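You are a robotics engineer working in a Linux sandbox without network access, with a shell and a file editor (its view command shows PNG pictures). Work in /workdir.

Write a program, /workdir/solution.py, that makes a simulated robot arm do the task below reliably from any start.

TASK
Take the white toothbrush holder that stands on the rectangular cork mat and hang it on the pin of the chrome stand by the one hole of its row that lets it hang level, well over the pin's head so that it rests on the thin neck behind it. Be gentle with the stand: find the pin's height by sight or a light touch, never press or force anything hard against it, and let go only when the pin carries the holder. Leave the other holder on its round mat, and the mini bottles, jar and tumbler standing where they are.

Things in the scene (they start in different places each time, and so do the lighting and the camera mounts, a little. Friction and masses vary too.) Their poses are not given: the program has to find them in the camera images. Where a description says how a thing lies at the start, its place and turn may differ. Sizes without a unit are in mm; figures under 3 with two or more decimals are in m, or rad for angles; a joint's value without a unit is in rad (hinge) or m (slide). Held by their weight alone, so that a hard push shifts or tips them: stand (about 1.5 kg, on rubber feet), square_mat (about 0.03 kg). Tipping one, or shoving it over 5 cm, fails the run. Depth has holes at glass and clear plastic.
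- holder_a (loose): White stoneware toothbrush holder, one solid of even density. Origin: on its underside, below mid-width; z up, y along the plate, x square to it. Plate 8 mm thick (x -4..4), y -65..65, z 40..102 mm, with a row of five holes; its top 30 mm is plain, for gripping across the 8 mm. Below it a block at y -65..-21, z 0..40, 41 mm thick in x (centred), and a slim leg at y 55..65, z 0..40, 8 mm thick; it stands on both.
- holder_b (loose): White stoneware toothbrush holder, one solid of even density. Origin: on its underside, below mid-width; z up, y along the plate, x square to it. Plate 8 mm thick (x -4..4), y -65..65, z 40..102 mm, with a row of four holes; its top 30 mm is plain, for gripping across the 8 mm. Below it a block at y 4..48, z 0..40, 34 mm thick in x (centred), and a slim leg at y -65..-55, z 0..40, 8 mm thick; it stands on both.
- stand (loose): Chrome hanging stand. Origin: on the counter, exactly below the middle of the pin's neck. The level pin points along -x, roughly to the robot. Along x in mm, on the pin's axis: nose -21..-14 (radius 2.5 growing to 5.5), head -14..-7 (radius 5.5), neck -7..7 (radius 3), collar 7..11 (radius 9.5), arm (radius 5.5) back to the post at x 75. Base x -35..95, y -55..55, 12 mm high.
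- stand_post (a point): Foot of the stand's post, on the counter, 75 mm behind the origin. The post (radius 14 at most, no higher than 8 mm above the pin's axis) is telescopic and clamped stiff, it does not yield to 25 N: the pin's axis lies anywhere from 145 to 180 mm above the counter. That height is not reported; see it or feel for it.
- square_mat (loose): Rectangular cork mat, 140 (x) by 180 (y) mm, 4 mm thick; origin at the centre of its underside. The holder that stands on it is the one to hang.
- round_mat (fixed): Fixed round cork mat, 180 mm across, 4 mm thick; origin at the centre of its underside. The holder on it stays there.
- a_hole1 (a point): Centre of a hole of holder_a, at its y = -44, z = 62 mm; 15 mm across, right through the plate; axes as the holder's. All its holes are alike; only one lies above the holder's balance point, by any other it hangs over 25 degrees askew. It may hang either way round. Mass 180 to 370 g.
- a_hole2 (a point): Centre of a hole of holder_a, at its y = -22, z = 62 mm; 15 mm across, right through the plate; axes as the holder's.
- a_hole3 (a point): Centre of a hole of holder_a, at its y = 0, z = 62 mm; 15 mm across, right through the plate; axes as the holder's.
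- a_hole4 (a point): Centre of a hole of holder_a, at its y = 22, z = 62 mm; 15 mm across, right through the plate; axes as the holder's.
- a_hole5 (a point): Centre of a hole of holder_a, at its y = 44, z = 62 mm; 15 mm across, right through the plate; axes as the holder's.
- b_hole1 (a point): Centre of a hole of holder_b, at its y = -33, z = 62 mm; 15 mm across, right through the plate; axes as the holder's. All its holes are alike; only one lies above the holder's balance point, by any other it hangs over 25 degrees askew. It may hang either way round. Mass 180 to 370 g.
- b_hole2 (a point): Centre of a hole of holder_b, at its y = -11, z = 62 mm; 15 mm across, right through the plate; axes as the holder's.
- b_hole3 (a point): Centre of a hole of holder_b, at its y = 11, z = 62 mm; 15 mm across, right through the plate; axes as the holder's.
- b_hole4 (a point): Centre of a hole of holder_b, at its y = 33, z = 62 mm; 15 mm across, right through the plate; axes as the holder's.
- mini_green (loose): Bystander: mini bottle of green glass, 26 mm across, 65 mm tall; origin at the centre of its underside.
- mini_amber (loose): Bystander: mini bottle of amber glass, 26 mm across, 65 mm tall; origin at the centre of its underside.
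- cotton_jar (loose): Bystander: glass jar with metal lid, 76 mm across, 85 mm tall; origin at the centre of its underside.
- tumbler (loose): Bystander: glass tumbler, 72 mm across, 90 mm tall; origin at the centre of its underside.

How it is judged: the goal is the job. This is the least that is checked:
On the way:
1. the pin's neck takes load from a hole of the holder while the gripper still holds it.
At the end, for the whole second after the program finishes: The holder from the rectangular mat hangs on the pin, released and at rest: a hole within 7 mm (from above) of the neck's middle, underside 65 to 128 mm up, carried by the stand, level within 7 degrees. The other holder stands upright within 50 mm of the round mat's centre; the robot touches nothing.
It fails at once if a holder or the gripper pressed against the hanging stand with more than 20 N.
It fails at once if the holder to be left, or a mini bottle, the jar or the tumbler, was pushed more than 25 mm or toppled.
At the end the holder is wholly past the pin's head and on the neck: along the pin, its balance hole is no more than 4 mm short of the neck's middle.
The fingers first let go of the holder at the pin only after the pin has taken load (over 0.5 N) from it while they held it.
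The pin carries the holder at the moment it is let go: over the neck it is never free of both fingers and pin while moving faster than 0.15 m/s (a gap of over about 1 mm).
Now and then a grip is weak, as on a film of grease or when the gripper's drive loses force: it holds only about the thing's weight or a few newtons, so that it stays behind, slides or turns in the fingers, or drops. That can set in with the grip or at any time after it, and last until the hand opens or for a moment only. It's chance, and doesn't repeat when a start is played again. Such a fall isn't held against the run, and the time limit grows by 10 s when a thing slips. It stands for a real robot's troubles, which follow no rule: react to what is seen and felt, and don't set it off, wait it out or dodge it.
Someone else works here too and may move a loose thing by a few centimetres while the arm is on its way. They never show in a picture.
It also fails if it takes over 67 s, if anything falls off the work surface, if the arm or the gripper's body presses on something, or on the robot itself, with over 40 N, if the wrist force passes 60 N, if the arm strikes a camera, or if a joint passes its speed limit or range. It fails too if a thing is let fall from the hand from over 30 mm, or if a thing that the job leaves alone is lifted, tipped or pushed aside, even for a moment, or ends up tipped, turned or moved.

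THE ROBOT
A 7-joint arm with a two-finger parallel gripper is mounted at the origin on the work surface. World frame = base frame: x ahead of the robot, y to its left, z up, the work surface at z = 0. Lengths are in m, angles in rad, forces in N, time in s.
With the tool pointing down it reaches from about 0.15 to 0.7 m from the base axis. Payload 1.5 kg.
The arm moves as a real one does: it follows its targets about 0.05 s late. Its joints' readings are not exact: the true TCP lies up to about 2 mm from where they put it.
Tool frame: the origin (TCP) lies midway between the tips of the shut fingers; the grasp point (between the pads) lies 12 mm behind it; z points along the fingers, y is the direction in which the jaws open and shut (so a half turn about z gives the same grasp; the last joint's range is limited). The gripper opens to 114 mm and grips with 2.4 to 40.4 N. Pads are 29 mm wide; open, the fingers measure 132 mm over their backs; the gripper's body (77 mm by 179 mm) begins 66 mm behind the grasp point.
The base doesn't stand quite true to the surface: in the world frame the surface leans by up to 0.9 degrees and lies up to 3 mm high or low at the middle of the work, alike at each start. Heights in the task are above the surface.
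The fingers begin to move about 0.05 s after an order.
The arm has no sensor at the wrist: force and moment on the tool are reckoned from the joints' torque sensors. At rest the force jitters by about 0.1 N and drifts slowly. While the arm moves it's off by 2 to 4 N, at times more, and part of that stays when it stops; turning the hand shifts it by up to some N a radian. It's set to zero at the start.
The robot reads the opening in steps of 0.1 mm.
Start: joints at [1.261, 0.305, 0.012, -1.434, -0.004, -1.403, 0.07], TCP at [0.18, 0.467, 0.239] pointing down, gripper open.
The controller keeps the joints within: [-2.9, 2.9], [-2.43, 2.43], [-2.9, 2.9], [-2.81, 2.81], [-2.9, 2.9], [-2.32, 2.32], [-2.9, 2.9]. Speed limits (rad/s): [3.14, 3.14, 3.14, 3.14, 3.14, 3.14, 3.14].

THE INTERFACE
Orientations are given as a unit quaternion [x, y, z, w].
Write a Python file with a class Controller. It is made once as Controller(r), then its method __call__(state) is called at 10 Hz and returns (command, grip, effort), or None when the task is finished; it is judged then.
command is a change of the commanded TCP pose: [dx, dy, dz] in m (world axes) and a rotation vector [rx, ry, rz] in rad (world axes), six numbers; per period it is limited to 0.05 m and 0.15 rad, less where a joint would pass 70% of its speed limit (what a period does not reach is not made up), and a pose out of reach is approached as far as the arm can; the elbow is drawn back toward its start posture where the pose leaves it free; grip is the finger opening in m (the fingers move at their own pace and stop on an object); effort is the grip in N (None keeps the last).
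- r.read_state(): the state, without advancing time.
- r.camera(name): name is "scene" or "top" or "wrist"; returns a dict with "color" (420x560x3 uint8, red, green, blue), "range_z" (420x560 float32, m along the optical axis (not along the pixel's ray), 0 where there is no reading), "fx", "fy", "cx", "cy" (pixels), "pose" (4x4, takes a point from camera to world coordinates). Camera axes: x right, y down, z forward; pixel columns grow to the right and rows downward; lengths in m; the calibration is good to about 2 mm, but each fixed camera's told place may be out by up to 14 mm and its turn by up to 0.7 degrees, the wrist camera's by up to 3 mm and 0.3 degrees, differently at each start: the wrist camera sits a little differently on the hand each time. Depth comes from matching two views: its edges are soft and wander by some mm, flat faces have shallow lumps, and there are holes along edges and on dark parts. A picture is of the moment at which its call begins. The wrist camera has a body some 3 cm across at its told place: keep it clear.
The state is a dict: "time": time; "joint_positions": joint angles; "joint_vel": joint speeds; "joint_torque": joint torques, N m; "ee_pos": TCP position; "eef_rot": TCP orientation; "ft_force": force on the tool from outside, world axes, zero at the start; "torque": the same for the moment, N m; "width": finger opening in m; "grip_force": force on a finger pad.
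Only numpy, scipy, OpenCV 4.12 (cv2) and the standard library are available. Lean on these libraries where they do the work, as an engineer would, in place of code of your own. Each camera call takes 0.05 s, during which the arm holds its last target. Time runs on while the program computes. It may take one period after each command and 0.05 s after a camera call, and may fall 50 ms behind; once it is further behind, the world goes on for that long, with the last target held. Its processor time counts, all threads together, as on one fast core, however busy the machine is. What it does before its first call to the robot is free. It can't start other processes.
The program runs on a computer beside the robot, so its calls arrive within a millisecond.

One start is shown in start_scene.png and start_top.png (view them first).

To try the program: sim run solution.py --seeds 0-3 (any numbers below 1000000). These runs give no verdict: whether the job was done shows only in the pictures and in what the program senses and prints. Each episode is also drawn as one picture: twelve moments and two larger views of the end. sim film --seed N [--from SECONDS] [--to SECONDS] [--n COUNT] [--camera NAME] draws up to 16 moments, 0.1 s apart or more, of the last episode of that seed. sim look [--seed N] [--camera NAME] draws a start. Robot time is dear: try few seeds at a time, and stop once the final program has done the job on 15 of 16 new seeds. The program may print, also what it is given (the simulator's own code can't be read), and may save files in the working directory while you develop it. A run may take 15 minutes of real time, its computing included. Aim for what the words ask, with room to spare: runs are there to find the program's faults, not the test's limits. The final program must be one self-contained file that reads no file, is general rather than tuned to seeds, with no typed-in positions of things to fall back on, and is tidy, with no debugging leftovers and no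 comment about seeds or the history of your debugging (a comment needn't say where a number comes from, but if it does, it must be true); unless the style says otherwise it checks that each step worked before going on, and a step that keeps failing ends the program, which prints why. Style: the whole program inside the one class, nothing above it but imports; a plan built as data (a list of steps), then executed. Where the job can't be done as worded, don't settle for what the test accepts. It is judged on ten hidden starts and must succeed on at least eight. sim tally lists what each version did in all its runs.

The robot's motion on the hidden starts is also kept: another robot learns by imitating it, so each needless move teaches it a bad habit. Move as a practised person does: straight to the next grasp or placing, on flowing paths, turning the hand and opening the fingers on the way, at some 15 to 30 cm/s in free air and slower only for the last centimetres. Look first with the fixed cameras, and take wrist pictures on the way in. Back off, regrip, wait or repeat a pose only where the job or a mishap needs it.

View /workdir/start_scene.png

View /workdir/start_top.png

```bash
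cd /workdir; ls -la; sim --help; nproc; python3 -V; python3 -c "import matplotlib; print(matplotlib.__version__)"; pip list 2>/dev/null
```

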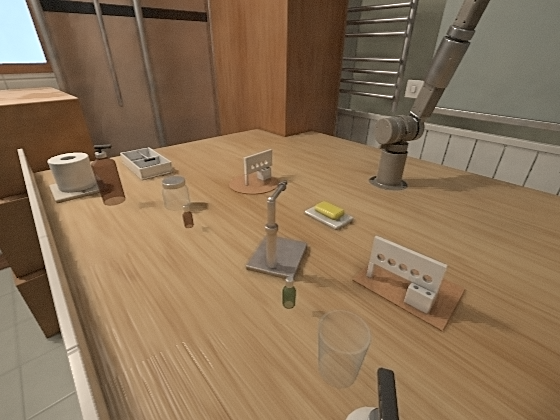

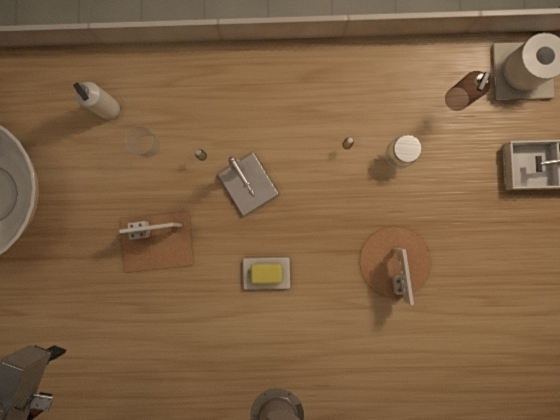

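```text
total 620
drwxr-xr-x  3 agent agent   4096 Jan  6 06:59 .
drwxr-xr-x 23 root  root    4096 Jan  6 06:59 ..
drwxr-xr-x  2 agent agent   4096 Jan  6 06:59 pics
-rw-r--r--  1 agent agent 343783 Jan  1  1970 start_scene.png
-rw-r--r--  1 agent agent 275832 Jan  1  1970 start_top.png
usage: sim [-h] {run,look,film,tally} ...

positional arguments:
  {run,look,film,tally}

options:
  -h, --help            show this help message and exit
4
Python 3.13.15
Traceback (most recent call last):
  File "<string>", line 1, in <module>
    import matplotlib; print(matplotlib.__version__)
    ^^^^^^^^^^^^^^^^^
ModuleNotFoundError: No module named 'matplotlib'
```

```bash
cd /workdir; sim run --help; sim look --help; sim film --help; mkdir -p data; cat > grab.py <<'E'
import numpy as np, pickle, os, time
class Controller:
    def __init__(s,r):
        d={n:r.camera(n) for n in ('scene','top','wrist')}
        d['state']=r.read_state()
        print(d['state'])
        for n in ('scene','top','wrist'):
            print(n,{k:v for k,v in d[n].items() if k not in('color','range_z')})
        pickle.dump(d,open('/workdir/data/s_%d.pkl'%(time.time_ns()),'wb'))
    def __call__(s,st): return None
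E
sim run grab.py --seeds 0-7; ls data pics
```

```text
usage: sim run [-h] [--seeds SEEDS] [--film] program

positional arguments:
  program

options:
  -h, --help     show this help message and exit
  --seeds SEEDS
  --film
usage: sim look [-h] [--seed SEED] [--camera CAMERA]

options:
  -h, --help       show this help message and exit
  --seed SEED
  --camera CAMERA
usage: sim film [-h] [--seed SEED] [--from START] [--to STOP] [--n N]
                [--camera CAMERA]

options:
  -h, --help       show this help message and exit
  --seed SEED
  --from START
  --to STOP
  --n N
  --camera CAMERA
seed 0: ran (1.45 s)
  peaks (forces smoothed over 0.04 s; joint_speed as a share of its limit): {'wrist_N': 0.22, 'joint_speed': 0.0}
  printed:
    {'time': 0.15, 'joint_positions': array([ 1.25931010e+00,  3.04872496e-01,  1.45957122e-02, -1.43878267e+00,
           -1.20073075e-04, -1.40279210e+00,  6.90834492e-02]), 'joint_vel': array([-0.00481144, -0.00012473, -0.00052631, -0.00011787,  0.00091046,
           -0.00045918, -0.00095894]), 'joint_torque': array([ 4.43355236e-02, -2.01466909e+01, -5.41967318e-01,  8.30992137e+00,
           -5.03263784e-01, -3.27098432e-01,  1.39876115e-02]), 'ee_pos': array([0.17769463, 0.46542936, 0.23652389]), 'eef_rot': array([ 8.24149354e-01,  5.66363383e-01, -3.21433975e-03, -1.69054228e-04]), 'ft_force': array([ 0.07648771, -0.17936469,  0.06563974]), 'torque': array([-0.01276097,  0.00590832,  0.00754299]), 'grip_force': 0.0, 'width': 0.11424}
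    scene {'fx': 285.84232014756367, 'fy': 285.84232014756367, 'cx': 276.85921351893586, 'cy': 205.62753258922754, 'pose': array([[-0.77174895,  0.32659372, -0.54565566,  0.91762232],
           [ 0.63573511,  0.41732266, -0.64937097,  0.45344078],
           [ 0.01563399, -0.84804383, -0.52969542,  0.44919556],
           [ 0.        ,  0.        ,  0.        ,  1.        ]])}
    top {'fx': 465.06047887421903, 'fy': 465.06047887421903, 'cx': 275.3953959028606, 'cy': 203.3214500761066, 'pose': array([[-0.01302432, -0.99696372,  0.07677046,  0.45495911],
           [-0.99989033,  0.01352686,  0.00602964, -0.0361946 ],
           [-0.00704979, -0.07668351, -0.99703056,  1.21107242],
           [ 0.        ,  0.        ,  0.        ,  1.        ]])}
    wrist {'fx': 408.0193009718193, 'fy': 408.0193009718193, 'cx': 280.29700405680484, 'cy': 207.64939323217507, 'pose': array([[ 0.93382664, -0.34455884, -0.09616134,  0.1827305 ],
           [-0.3577049 , -0.90231234, -0.24058189,  0.54078553],
           [-0.00387295,  0.25905916, -0.96585369,  0.40053196],
           [ 0.        ,  0.        ,  0.        ,  1.        ]])}
seed 1: ran (1.45 s)
  peaks (forces smoothed over 0.04 s; joint_speed as a share of its limit): {'wrist_N': 0.22, 'joint_speed': 0.0}
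  printed:
    {'time': 0.15, 'joint_positions': array([ 1.25930473e+00,  3.04867486e-01,  1.45966711e-02, -1.43878543e+00,
           -1.18235385e-04, -1.40279005e+00,  6.90827759e-02]), 'joint_vel': array([-3.88330584e-03, -1.43490432e-03, -4.65553269e-04, -3.47118319e-06,
            1.50283220e-03,  4.09091680e-04, -9.90789613e-05]), 'joint_torque': array([ -0.11811988, -20.13446171,  -0.72126824,   8.23251987,
            -0.56649121,  -0.32654392,   0.04710806]), 'ee_pos': array([0.177696  , 0.46542822, 0.23652528]), 'eef_rot': array([ 8.24150514e-01,  5.66361701e-01, -3.21328915e-03, -1.71191975e-04]), 'ft_force': array([-0.14455782,  0.03473854,  0.12035194]), 'torque': array([-0.00613169, -0.01632378,  0.01903761]), 'grip_force': 0.0, 'width': 0.11424}
    scene {'fx': 285.84232014756367, 'fy': 285.84232014756367, 'cx': 276.85921351893586, 'cy': 205.62753258922754, 'pose': array([[-0.7502494 ,  0.33121019, -0.57221119,  0.92412054],
           [ 0.66108395,  0.38848379, -0.64190993,  0.43475414],
           [ 0.00968766, -0.85987217, -0.51041747,  0.40303315],
           [ 0.        ,  0.        ,  0.        ,  1.        ]])}
    top {'fx': 465.06047887421903, 'fy': 465.06047887421903, 'cx': 275.3953959028606, 'cy': 203.3214500761066, 'pose': array([[-0.01979659, -0.99598417,  0.0873134 ,  0.42748116],
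           [-0.99967244,  0.02113518,  0.01443308, -0.02272658],
           [-0.01622051, -0.08699908, -0.99607633,  1.22574927],
           [ 0.        ,  0.        ,  0.        ,  1.        ]])}
    wrist {'fx': 408.0193009718193, 'fy': 408.0193009718193, 'cx': 280.29700405680484, 'cy': 207.64939323217507, 'pose': array([[ 0.93382664, -0.34455884, -0.09616134,  0.18272912],
           [-0.3577049 , -0.90231234, -0.24058189,  0.54078622],
           [-0.00387295,  0.25905916, -0.96585369,  0.40053086],
           [ 0.        ,  0.        ,  0.        ,  1.        ]])}
seed 2: ran (1.45 s)
  peaks (forces smoothed over 0.04 s; joint_speed as a share of its limit): {'wrist_N': 0.22, 'joint_speed': 0.0}
  printed:
    {'time': 0.15, 'joint_positions': array([ 1.25931080e+00,  3.04869045e-01,  1.45997035e-02, -1.43878842e+00,
           -1.16037105e-04, -1.40279296e+00,  6.90870073e-02]), 'joint_vel': array([-5.38604161e-03,  5.82312571e-04,  3.36127366e-04,  4.10525776e-04,
            7.57166502e-05,  3.05972602e-04, -1.80953431e-03]), 'joint_torque': array([  0.20260935, -20.28886888,  -0.40620957,   8.65674336,
            -0.63116693,  -0.25378864,  -0.07651153]), 'ee_pos': array([0.17769064, 0.46542822, 0.23652327]), 'eef_rot': array([ 8.24149264e-01,  5.66363497e-01, -3.21716946e-03, -1.70068345e-04]), 'ft_force': array([-0.05594419, -0.9510948 , -0.6629898 ]), 'torque': array([ 0.05744649,  0.01662609, -0.07743885]), 'grip_force': 0.0, 'width': 0.11424}
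    scene {'fx': 285.84232014756367, 'fy': 285.84232014756367, 'cx': 276.85921351893586, 'cy': 205.62753258922754, 'pose': array([[-0.77084258,  0.33805833, -0.53992432,  0.93448379],
           [ 0.63678923,  0.38583034, -0.66755855,  0.46623037],
           [-0.01735454, -0.85840056, -0.51268636,  0.42722946],
           [ 0.        ,  0.        ,  0.        ,  1.        ]])}
    top {'fx': 465.06047887421903, 'fy': 465.06047887421903, 'cx': 275.3953959028606, 'cy': 203.3214500761066, 'pose': array([[ 0.01318592, -0.99620052,  0.08608511,  0.44584777],
           [-0.99979507, -0.01445795, -0.01416967, -0.00971864],
           [ 0.01536045, -0.08588063, -0.99618702,  1.24020469],
           [ 0.        ,  0.        ,  0.        ,  1.        ]])}
    wrist {'fx': 408.0193009718193, 'fy': 408.0193009718193, 'cx': 280.29700405680484, 'cy': 207.64939323217507, 'pose': array([[ 0.93382664, -0.34455884, -0.09616134,  0.18273065],
           [-0.3577049 , -0.90231234, -0.24058189,  0.54078595],
           [-0.00387295,  0.25905916, -0.96585369,  0.40053116],
           [ 0.        ,  0.        ,  0.        ,  1.        ]])}
seed 3: ran (1.45 s)
  peaks (forces smoothed over 0.04 s; joint_speed as a share of its limit): {'wrist_N': 0.22, 'joint_speed': 0.0}
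  printed:
    {'time': 0.15, 'joint_positions': array([ 1.25931161e+00,  3.04879069e-01,  1.45976919e-02, -1.43878940e+00,
           -1.17650170e-04, -1.40279671e+00,  6.90822462e-02]), 'joint_vel': array([-4.70156222e-03, -4.51423712e-04,  2.44210733e-04,  4.55760616e-04,
            1.70043582e-03,  6.62465408e-04,  7.70385799e-06]), 'joint_torque': array([-3.15305719e-01, -2.01423056e+01, -8.42432823e-01,  8.46055109e+00,
           -6.63483707e-01, -2.57718244e-01, -7.82532885e-03]), 'ee_pos': array([0.17769124, 0.46542661, 0.23651804]), 'eef_rot': array([ 8.24148142e-01,  5.66365102e-01, -3.22231094e-03, -1.64683006e-04]), 'ft_force': array([-0.73835317, -0.42600986, -0.060201  ]), 'torque': array([-0.03866859,  0.04619364,  0.01982767]), 'grip_force': 0.0, 'width': 0.11424}
    scene {'fx': 285.84232014756367, 'fy': 285.84232014756367, 'cx': 276.85921351893586, 'cy': 205.62753258922754, 'pose': array([[-0.76594173,  0.33794463, -0.54692476,  0.93630116],
           [ 0.64285507,  0.39146111, -0.6584038 ,  0.45258113],
           [-0.00840426, -0.8558923 , -0.51708582,  0.42897761],
           [ 0.        ,  0.        ,  0.        ,  1.        ]])}
    top {'fx': 465.06047887421903, 'fy': 465.06047887421903, 'cx': 275.3953959028606, 'cy': 203.3214500761066, 'pose': array([[ 0.02375753, -0.9983478 ,  0.05231879,  0.45795092],
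           [-0.99963485, -0.02304906,  0.01410348, -0.02601196],
           [-0.01287428, -0.05263475, -0.99853084,  1.23935337],
           [ 0.        ,  0.        ,  0.        ,  1.        ]])}
    wrist {'fx': 408.0193009718193, 'fy': 408.0193009718193, 'cx': 280.29700405680484, 'cy': 207.64939323217507, 'pose': array([[ 0.93382664, -0.34455884, -0.09616134,  0.1827309 ],
           [-0.3577049 , -0.90231234, -0.24058189,  0.54078598],
           [-0.00387295,  0.25905916, -0.96585369,  0.40053107],
           [ 0.        ,  0.        ,  0.        ,  1.        ]])}
seed 4: ran (1.45 s)
  peaks (forces smoothed over 0.04 s; joint_speed as a share of its limit): {'wrist_N': 0.22, 'joint_speed': 0.0}
  printed:
    {'time': 0.15, 'joint_positions': array([ 1.25930676e+00,  3.04871329e-01,  1.46011634e-02, -1.43877897e+00,
           -1.21153098e-04, -1.40279706e+00,  6.90818456e-02]), 'joint_vel': array([-0.00370713, -0.00030637,  0.00066331, -0.00030609,  0.00067451,
            0.00146314, -0.00072061]), 'joint_torque': array([  0.57389001, -20.26305314,  -0.1378034 ,   8.0960968 ,
            -0.16172308,  -0.47922531,   0.06052743]), 'ee_pos': array([0.17769418, 0.46542967, 0.23652572]), 'eef_rot': array([ 8.24148320e-01,  5.66364887e-01, -3.21454124e-03, -1.69248429e-04]), 'ft_force': array([1.47035714, 0.0464415 , 0.03608569]), 'torque': array([ 0.0076473 , -0.21757255,  0.06863318]), 'grip_force': 0.0, 'width': 0.11424}
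    scene {'fx': 285.84232014756367, 'fy': 285.84232014756367, 'cx': 276.85921351893586, 'cy': 205.62753258922754, 'pose': array([[-0.74888625,  0.32887158, -0.57533718,  0.93298288],
           [ 0.66269227,  0.36785603, -0.65231963,  0.4751835 ],
           [-0.00288813, -0.8697847 , -0.49342298,  0.43564093],
           [ 0.        ,  0.        ,  0.        ,  1.        ]])}
    top {'fx': 465.06047887421903, 'fy': 465.06047887421903, 'cx': 275.3953959028606, 'cy': 203.3214500761066, 'pose': array([[ 0.00685609, -0.99588535,  0.09036238,  0.43017864],
           [-0.99967235, -0.00459737,  0.02518066, -0.03698962],
           [-0.02466162, -0.09050541, -0.99559057,  1.2255351 ],
           [ 0.        ,  0.        ,  0.        ,  1.        ]])}
    wrist {'fx': 408.0193009718193, 'fy': 408.0193009718193, 'cx': 280.29700405680484, 'cy': 207.64939323217507, 'pose': array([[ 0.93382664, -0.34455884, -0.09616134,  0.18272784],
           [-0.3577049 , -0.90231234, -0.24058189,  0.54078643],
           [-0.00387295,  0.25905916, -0.96585369,  0.40053064],
           [ 0.        ,  0.        ,  0.        ,  1.        ]])}
seed 5: ran (1.45 s)
  peaks (forces smoothed over 0.04 s; joint_speed as a share of its limit): {'wrist_N': 0.22, 'joint_speed': 0.0}
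  printed:
    {'time': 0.15, 'joint_positions': array([ 1.25930859e+00,  3.04875116e-01,  1.45947278e-02, -1.43878446e+00,
           -1.10854783e-04, -1.40278986e+00,  6.90792173e-02]), 'joint_vel': array([-3.69724133e-03, -1.27569848e-03,  5.33124853e-05,  6.79868508e-04,
            1.68046008e-04, -2.14831638e-04, -4.64501387e-04]), 'joint_torque': array([  0.1261079 , -20.19942537,  -0.45841922,   8.67534216,
            -0.33225621,   0.0367066 ,   0.19465092]), 'ee_pos': array([0.17769298, 0.46542979, 0.23652165]), 'eef_rot': array([ 8.24149284e-01,  5.66363464e-01, -3.21793762e-03, -1.71842473e-04]), 'ft_force': array([ 0.28935071, -1.0479067 ,  0.14127534]), 'torque': array([-0.30934197, -0.03746056,  0.2043786 ]), 'grip_force': 0.0, 'width': 0.11424}
    scene {'fx': 285.84232014756367, 'fy': 285.84232014756367, 'cx': 276.85921351893586, 'cy': 205.62753258922754, 'pose': array([[-0.79027726,  0.29311089, -0.53809651,  0.92786391],
           [ 0.61234249,  0.4097802 , -0.67610418,  0.4464408 ],
           [ 0.0223278 , -0.86380912, -0.50332423,  0.43173497],
           [ 0.        ,  0.        ,  0.        ,  1.        ]])}
    top {'fx': 465.06047887421903, 'fy': 465.06047887421903, 'cx': 275.3953959028606, 'cy': 203.3214500761066, 'pose': array([[-0.02164643, -0.99705559,  0.07356344,  0.44164126],
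           [-0.99972531,  0.02092555, -0.0105562 , -0.01340973],
           [ 0.00898576, -0.07377173, -0.99723467,  1.21581829],
           [ 0.        ,  0.        ,  0.        ,  1.        ]])}
    wrist {'fx': 408.0193009718193, 'fy': 408.0193009718193, 'cx': 280.29700405680484, 'cy': 207.64939323217507, 'pose': array([[ 0.93382664, -0.34455884, -0.09616134,  0.18273171],
           [-0.3577049 , -0.90231234, -0.24058189,  0.54078556],
           [-0.00387295,  0.25905916, -0.96585369,  0.40053174],
           [ 0.        ,  0.        ,  0.        ,  1.        ]])}
seed 6: ran (1.45 s)
  peaks (forces smoothed over 0.04 s; joint_speed as a share of its limit): {'wrist_N': 0.22, 'joint_speed': 0.0}
  printed:
    {'time': 0.15, 'joint_positions': array([ 1.25930603e+00,  3.04871653e-01,  1.45984816e-02, -1.43878574e+00,
           -1.14102058e-04, -1.40279232e+00,  6.90756320e-02]), 'joint_vel': array([-3.83874812e-03, -6.20051560e-04,  3.16350262e-05,  1.38813678e-03,
            7.78455090e-04, -3.89032676e-04, -1.28556875e-04]), 'joint_torque': array([  0.25748181, -19.91610266,  -0.30109454,   8.39751927,
            -0.38300896,  -0.03755545,  -0.11973163]), 'ee_pos': array([0.17769318, 0.46542854, 0.23652292]), 'eef_rot': array([ 8.24147820e-01,  5.66365598e-01, -3.21737819e-03, -1.70935903e-04]), 'ft_force': array([ 0.11540608, -0.89624704,  0.64026019]), 'torque': array([-0.21637194, -0.07375428, -0.08390642]), 'grip_force': 0.0, 'width': 0.11424}
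    scene {'fx': 285.84232014756367, 'fy': 285.84232014756367, 'cx': 276.85921351893586, 'cy': 205.62753258922754, 'pose': array([[-7.65160336e-01,  3.38902759e-01, -5.47425411e-01,
             9.21213192e-01],
           [ 6.43839164e-01,  4.03937429e-01, -6.49850509e-01,
             4.54452308e-01],
           [ 8.89482803e-04, -8.49693753e-01, -5.27275768e-01,
             4.40626862e-01],
           [ 0.00000000e+00,  0.00000000e+00,  0.00000000e+00,
             1.00000000e+00]])}
    top {'fx': 465.06047887421903, 'fy': 465.06047887421903, 'cx': 275.3953959028606, 'cy': 203.3214500761066, 'pose': array([[ 0.01584129, -0.99782694,  0.06395666,  0.46522758],
           [-0.99987301, -0.0156978 ,  0.0027454 , -0.03747905],
           [-0.00173545, -0.06399203, -0.9979489 ,  1.22387108],
           [ 0.        ,  0.        ,  0.        ,  1.        ]])}
    wrist {'fx': 408.0193009718193, 'fy': 408.0193009718193, 'cx': 280.29700405680484, 'cy': 207.64939323217507, 'pose': array([[ 0.93382664, -0.34455884, -0.09616134,  0.18272956],
           [-0.3577049 , -0.90231234, -0.24058189,  0.54078626],
           [-0.00387295,  0.25905916, -0.96585369,  0.40053072],
           [ 0.        ,  0.        ,  0.        ,  1.        ]])}
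seed 7: ran (1.45 s)
  peaks (forces smoothed over 0.04 s; joint_speed as a share of its limit): {'wrist_N': 0.22, 'joint_speed': 0.0}
  printed:
    {'time': 0.15, 'joint_positions': array([ 1.25930168e+00,  3.04874608e-01,  1.45961875e-02, -1.43878530e+00,
           -1.17783376e-04, -1.40279179e+00,  6.90827513e-02]), 'joint_vel': array([-4.69897091e-03, -6.74112864e-04, -5.07771993e-04, -9.91530459e-06,
            2.85960185e-04,  1.08331860e-03, -3.95597500e-04]), 'joint_torque': array([ -0.26670776, -20.16160672,  -0.85442032,   8.05885098,
            -0.6556358 ,  -0.44877634,   0.0213149 ]), 'ee_pos': array([0.17769741, 0.46542737, 0.23652179]), 'eef_rot': array([ 8.24151517e-01,  5.66360222e-01, -3.21683098e-03, -1.68639845e-04]), 'ft_force': array([-0.32925783,  0.50978363,  0.16113159]), 'torque': array([0.06425564, 0.04844106, 0.0349095 ]), 'grip_force': 0.0, 'width': 0.11424}
    scene {'fx': 285.84232014756367, 'fy': 285.84232014756367, 'cx': 276.85921351893586, 'cy': 205.62753258922754, 'pose': array([[-0.77039147,  0.32586141, -0.54800668,  0.90996394],
           [ 0.63737366,  0.3722316 , -0.67468396,  0.44323839],
           [-0.01586807, -0.8690558 , -0.49445953,  0.40499835],
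           [ 0.        ,  0.        ,  0.        ,  1.        ]])}
    top {'fx': 465.06047887421903, 'fy': 465.06047887421903, 'cx': 275.3953959028606, 'cy': 203.3214500761066, 'pose': array([[ 0.03362572, -0.99475934,  0.09655654,  0.42234016],
           [-0.99918777, -0.0313136 ,  0.02536246, -0.03626324],
           [-0.02220601, -0.09733094, -0.99500431,  1.21169432],
           [ 0.        ,  0.        ,  0.        ,  1.        ]])}
    wrist {'fx': 408.0193009718193, 'fy': 408.0193009718193, 'cx': 280.29700405680484, 'cy': 207.64939323217507, 'pose': array([[ 0.93382664, -0.34455884, -0.09616134,  0.18272693],
           [-0.3577049 , -0.90231234, -0.24058189,  0.54078753],
           [-0.00387295,  0.25905916, -0.96585369,  0.4005287 ],
           [ 0.        ,  0.        ,  0.        ,  1.        ]])}
8 run
data:
s_1799218804562511983.pkl
s_1799218804786895582.pkl
s_1799218804795318778.pkl
s_1799218805098067625.pkl
s_1799218810607704547.pkl
s_1799218810958041755.pkl
s_1799218811086126544.pkl
s_1799218811139583659.pkl

pics:
```

```bash
cd /workdir; cat > v.py <<'E'
import pickle,glob,cv2,numpy as np
D=[pickle.load(open(f,'rb')) for f in sorted(glob.glob('data/s_*'))]
def cloud(c):
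    z=c['range_z'];v,u=np.indices(z.shape)
    p=np.stack([(u-c['cx'])/c['fx']*z,(v-c['cy'])/c['fy']*z,z],-1)
    return p@c['pose'][:3,:3].T+c['pose'][:3,3]
if __name__=='__main__':
  for n in('top','scene'):
    im=[d[n]['color'][...,::-1] for d in D]+[np.zeros((420,560,3),np.uint8)]
    cv2.imwrite(f'pics/{n}.png',np.vstack([np.hstack(im[i*3:i*3+3]) for i in range(3)]))
    im=[]
    for d in D:
        h=cloud(d[n])[...,2]
        a=cv2.applyColorMap(np.clip((h+.02)/.22*255,0,255).astype(np.uint8),cv2.COLORMAP_TURBO);a[d[n]['range_z']==0]=0
        im.append(a)
    im.append(D[0]['wrist']['color'][...,::-1])
    cv2.imwrite(f'pics/{n}_h.png',np.vstack([np.hstack(im[i*3:i*3+3]) for i in range(3)]))
E
python3 v.py
```

View /workdir/pics/top.png

View /workdir/pics/top_h.png

View /workdir/pics/scene.png

View /workdir/pics/scene_h.png

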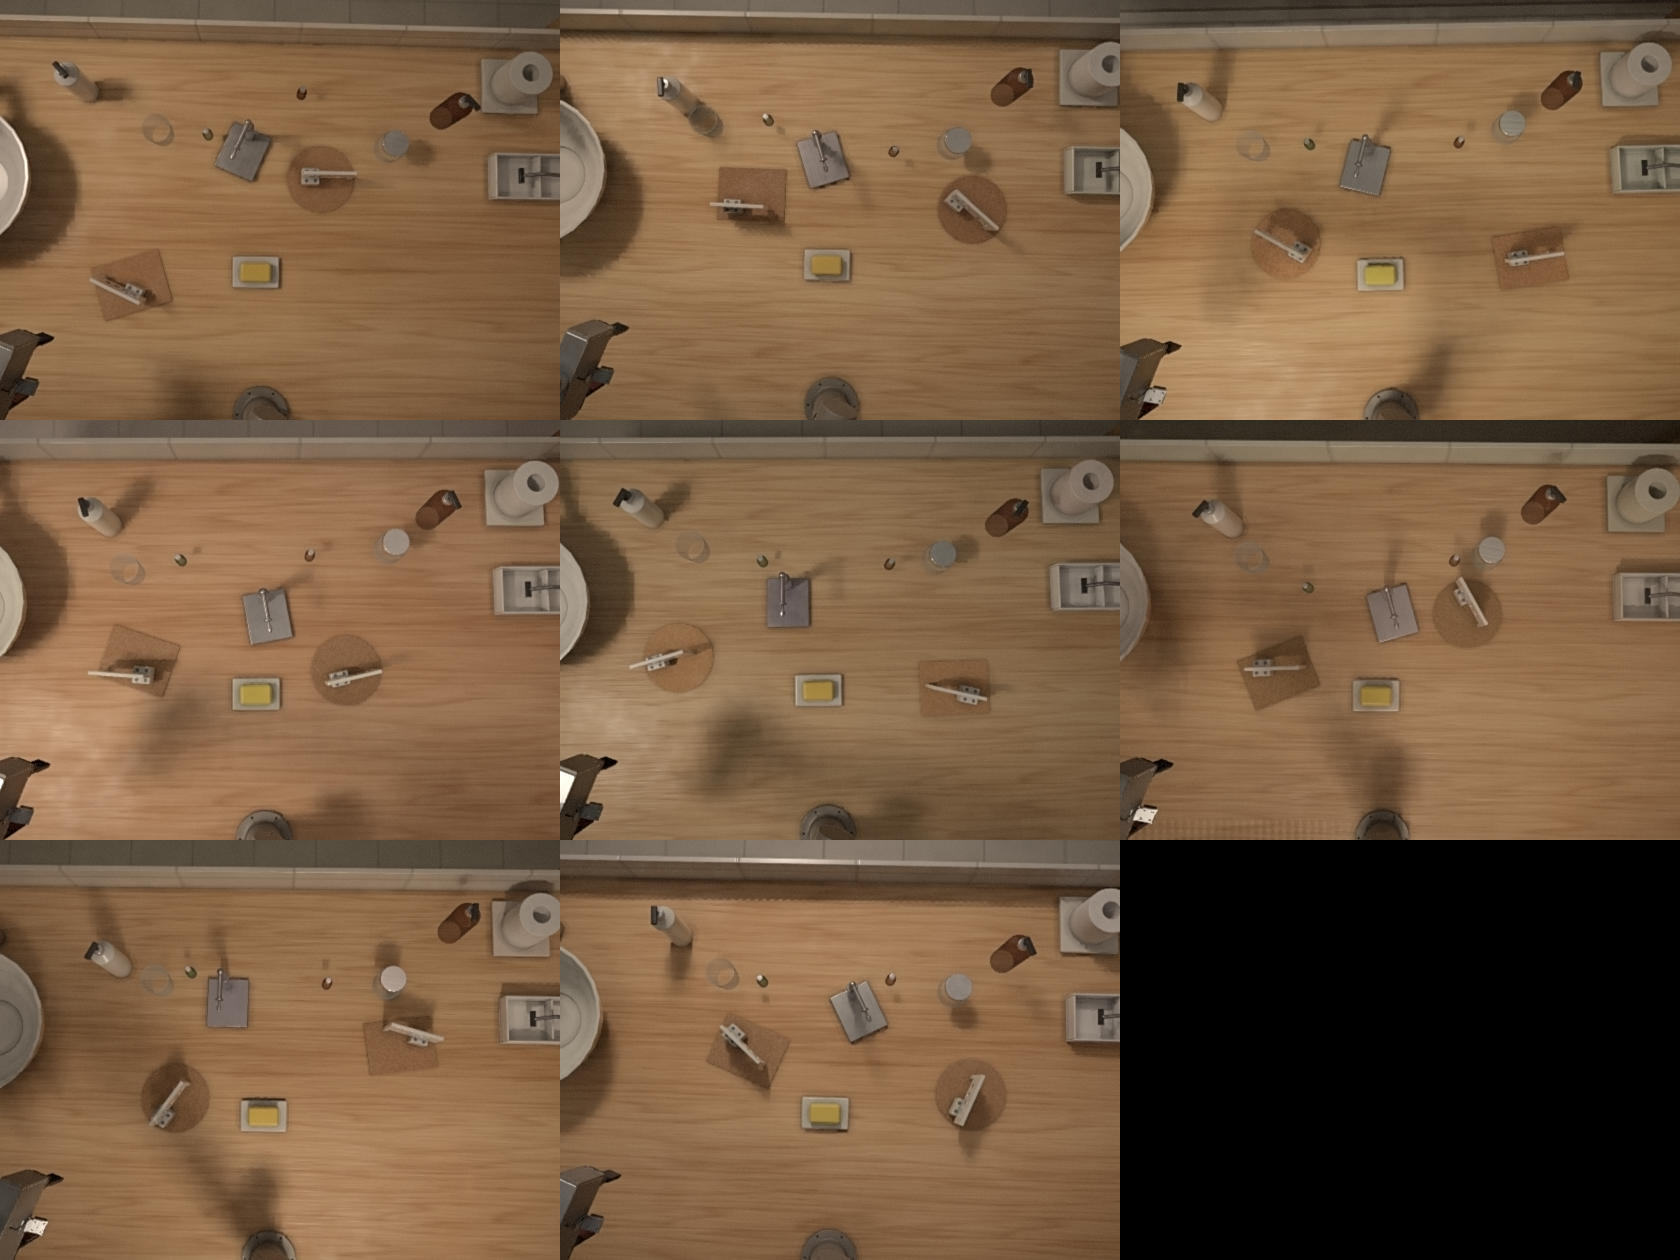

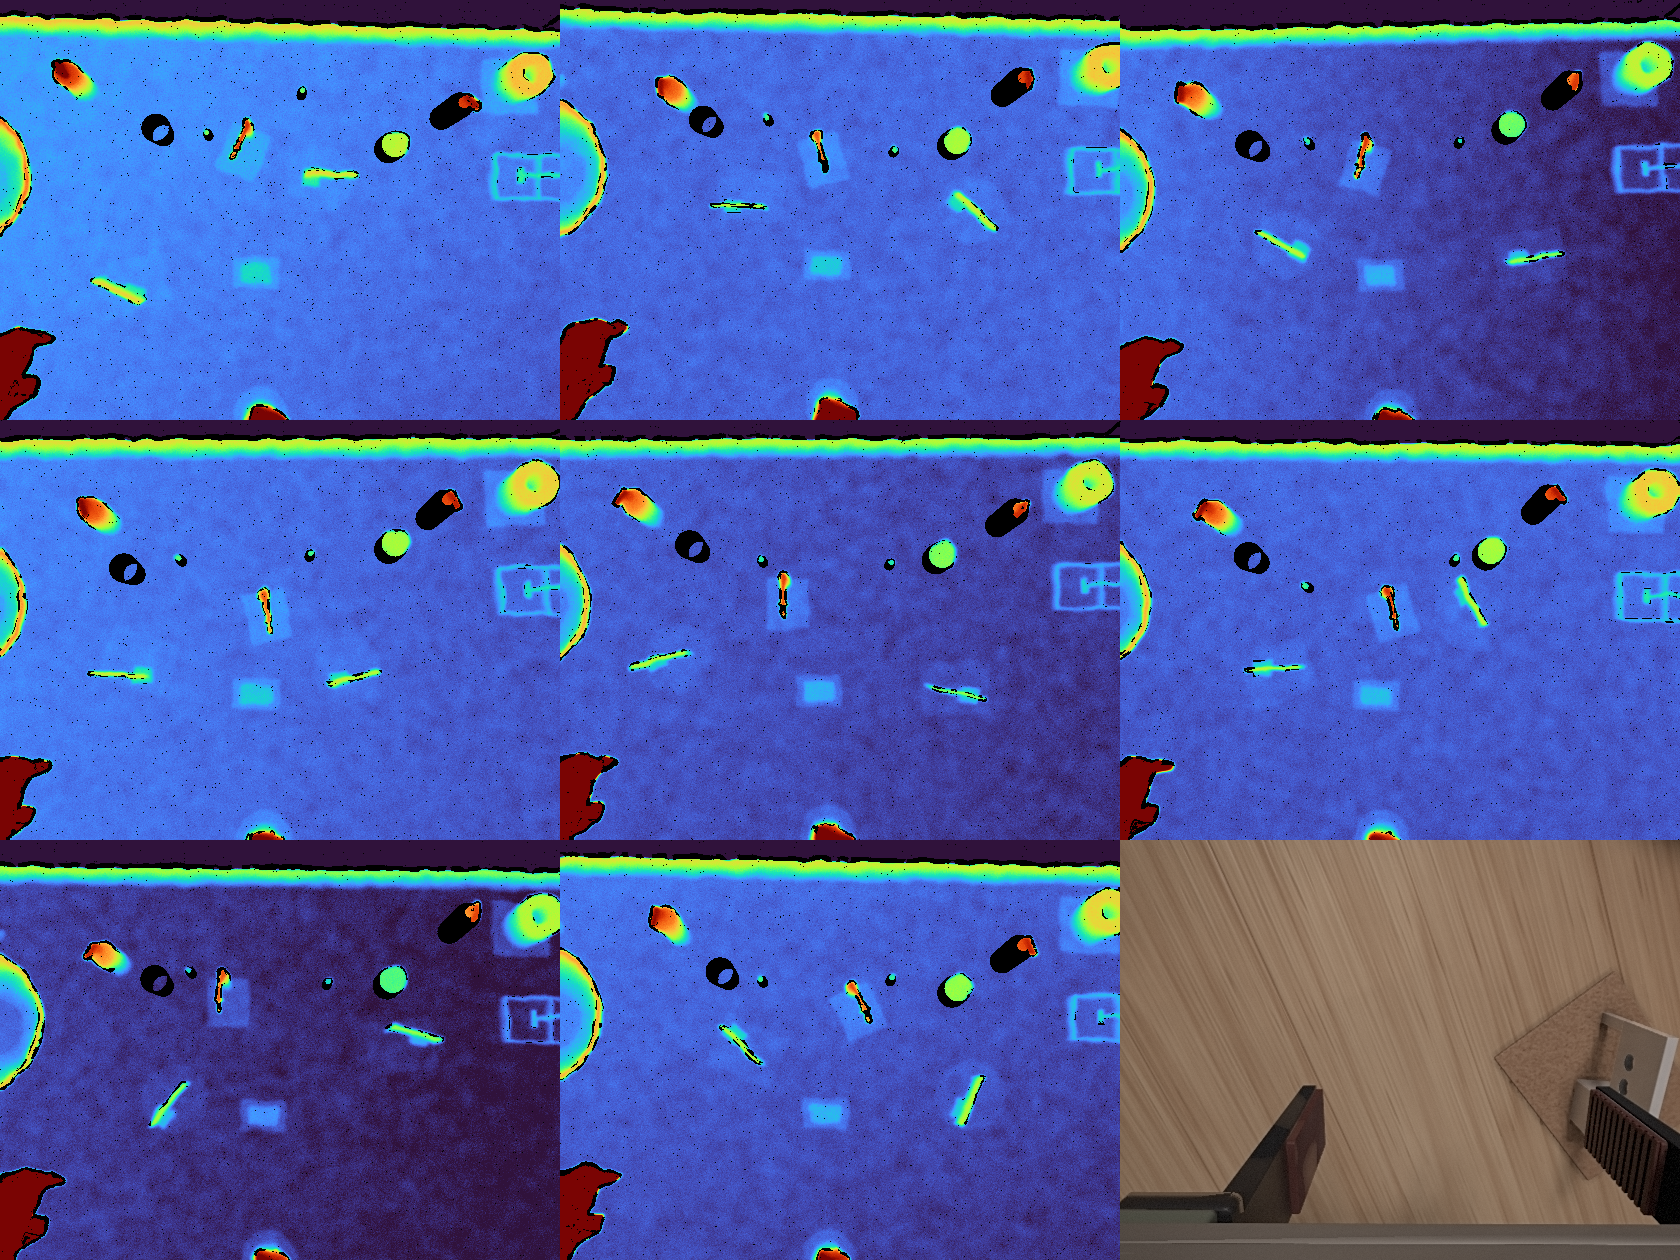

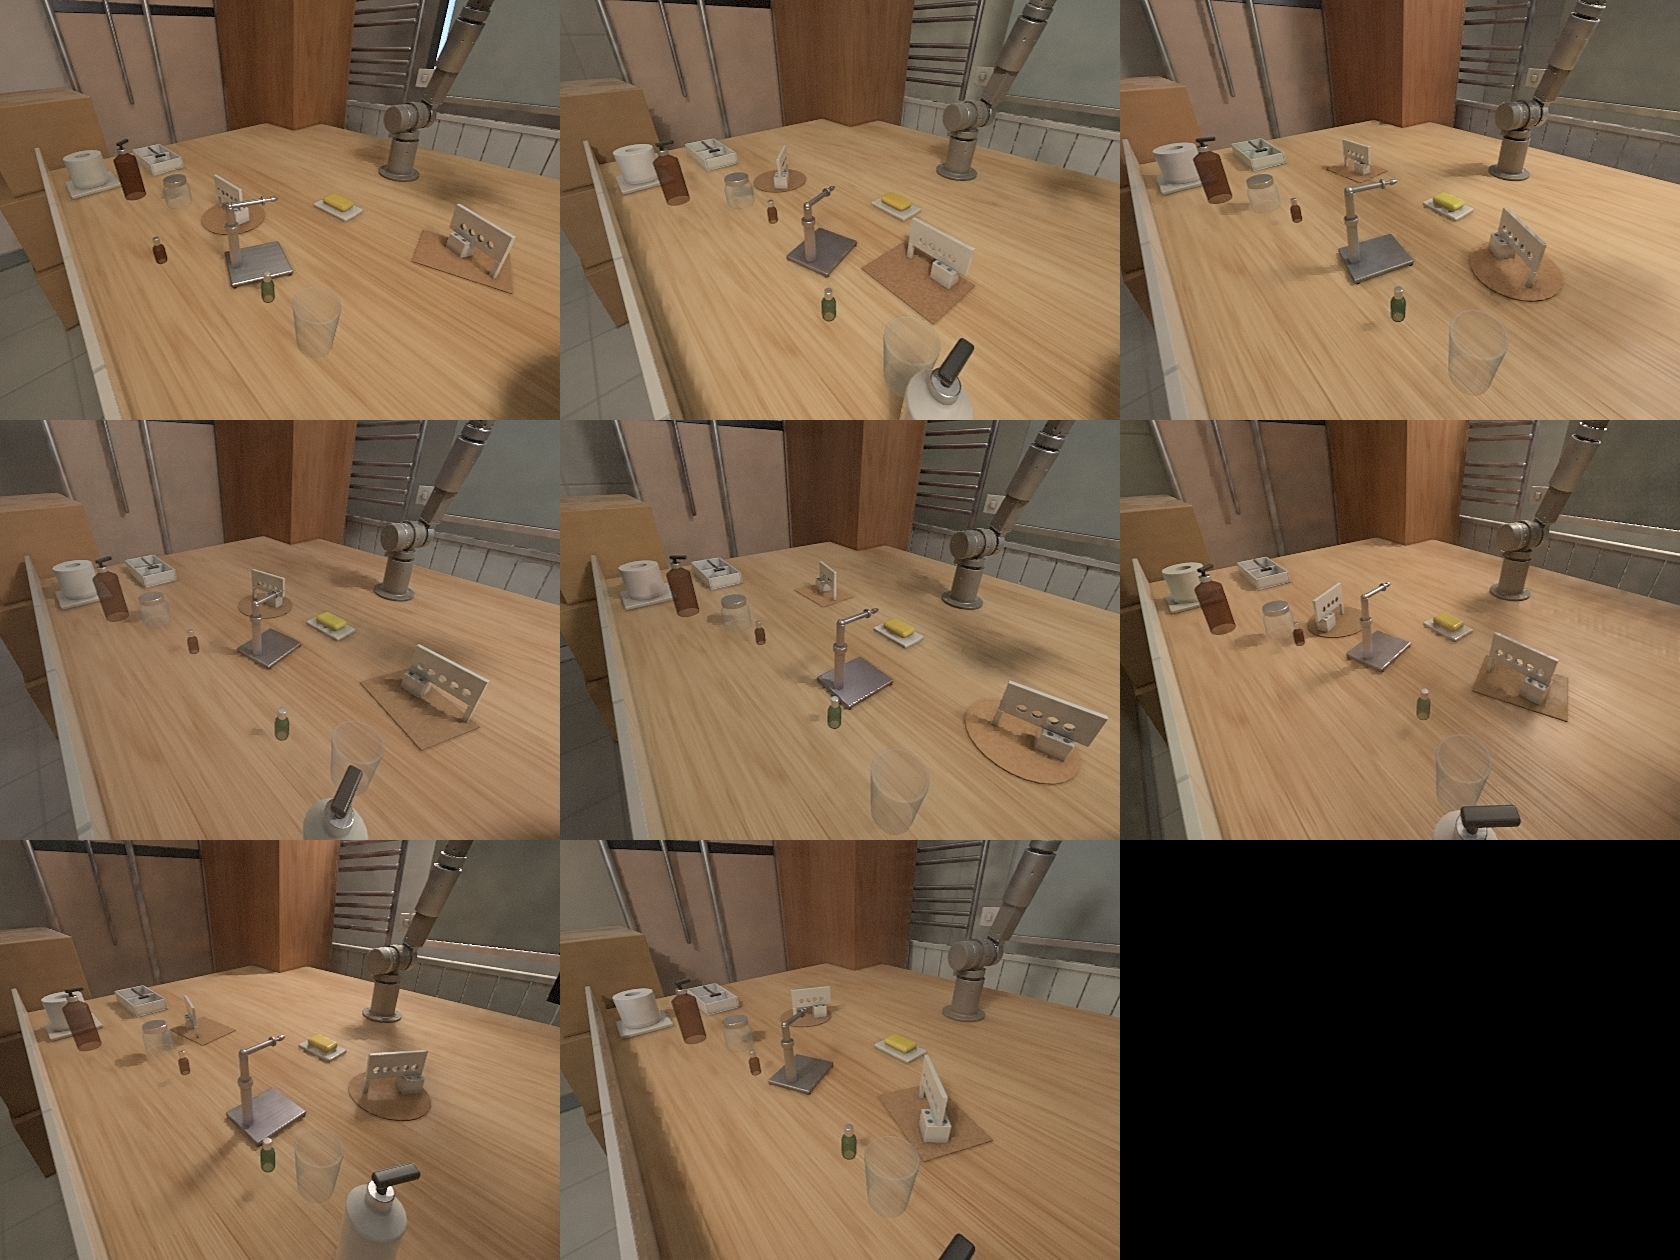

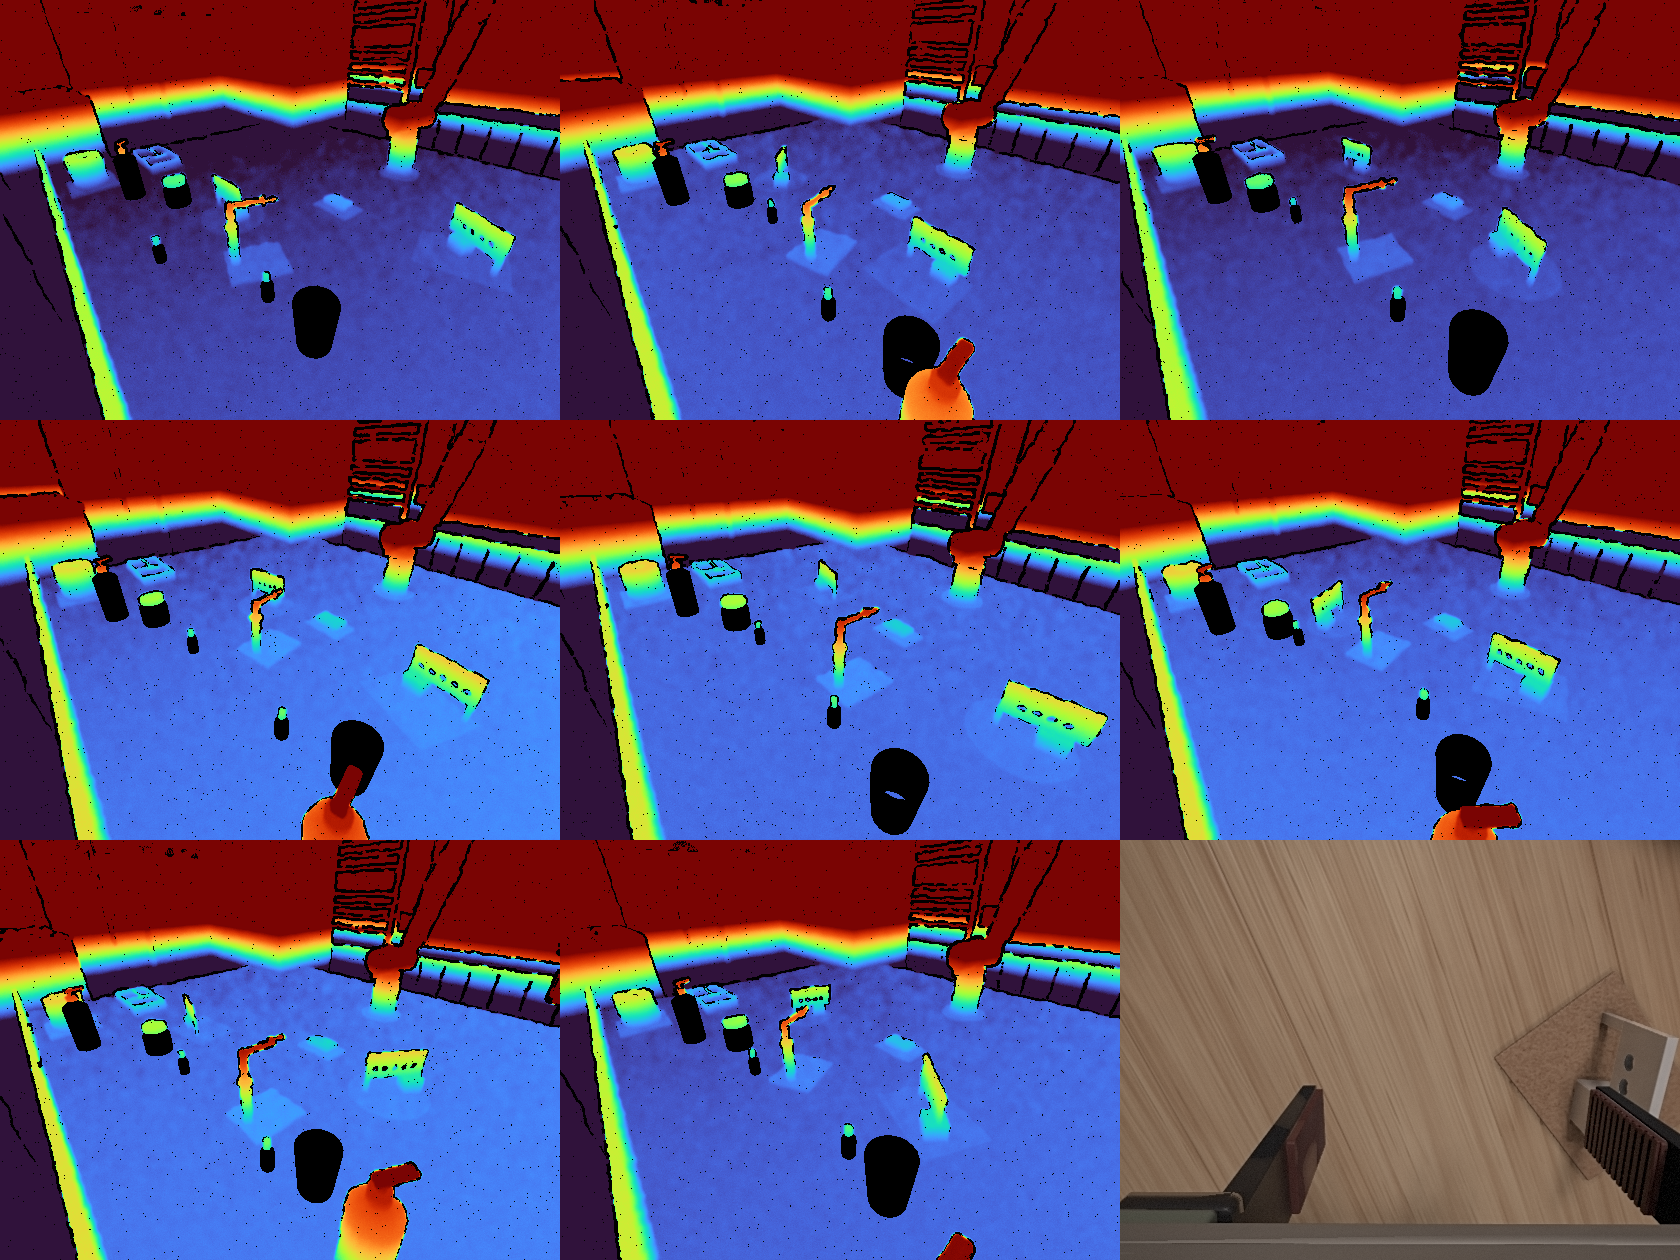

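```bash
cd /workdir; cat > t1.py <<'E'
from v import *
from scipy.spatial.transform import Rotation as R
d=D[0];s=d['state'];T=np.eye(4);T[:3,:3]=R.from_quat(s['eef_rot']).as_matrix();T[:3,3]=s['ee_pos']
np.set_printoptions(precision=4,suppress=True)
print(np.linalg.inv(T)@d['wrist']['pose'])
for d in D:
  out=[]
  for n in('top','scene','wrist'):
    P=cloud(d[n]);m=(d[n]['range_z']>0)&(abs(P[...,2])<.035)&(P[...,0]>.1)&(P[...,0]<.75)&(abs(P[...,1])<.6)
    p=P[m];A=np.c_[p[:,0]-.45,p[:,1],np.ones(len(p))];k=np.ones(len(p),bool)
    for i in range(5):
        c=np.linalg.lstsq(A[k],p[k,2],rcond=None)[0];r=p[:,2]-A@c;k=abs(r)<2.5*r[k].std()
    out+=[c*1000,round(r[k].std()*1000,2)]
  print(*out)
im=[]
for d in D[:4]:
    z=d['wrist']['range_z'];a=cv2.applyColorMap(np.clip((z-.05)/.4*255,0,255).astype(np.uint8),cv2.COLORMAP_TURBO);a[z==0]=0
    im.append(np.vstack([d['wrist']['color'][...,::-1],a]))
cv2.imwrite('pics/a.png',np.hstack(im[:3]))
E
python3 t1.py
```

View /workdir/pics/a.png

```text
[[ 0.0008 -0.9672 -0.2541  0.0713]
 [ 1.      0.0008  0.0003 -0.023 ]
 [-0.0001 -0.2541  0.9672 -0.1643]
 [ 0.      0.      0.      1.    ]]
[10.1938 11.1585 14.2598] 2.72 [  4.8535  19.5807 -10.0518] 1.18 [7.5172 5.4693 3.9155] 0.82
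[2.898  0.5858 6.6344] 2.77 [ 8.3726  4.0752 -2.3935] 1.25 [1.6338 6.3026 2.7063] 0.77
[ 1.9464 18.6834 -3.2357] 2.79 [ 7.4    14.2697 -8.6027] 1.13 [2.8852 5.938  1.349 ] 0.77
[ 2.8918 10.6857  8.1961] 2.67 [-2.7154 16.8618  9.7343] 1.18 [-0.1333  7.4275  0.2677] 0.77
[ 4.3142  9.3821 -2.222 ] 2.76 [-0.0325  3.6913  7.6313] 1.25 [5.1066 6.8548 2.1034] 0.78
[6.789  0.2241 3.0632] 2.74 [9.4851 9.6562 4.9061] 1.13 [2.2326 5.9385 3.9668] 0.77
[  1.1714   9.8592 -12.2301] 2.82 [-1.1692  8.5575 10.684 ] 1.16 [3.0104 5.7648 2.092 ] 0.78
[14.6361  7.6502 -0.0199] 2.68 [-1.5586 11.8119  3.3189] 1.09 [4.2604 3.8228 5.1401] 0.77
```

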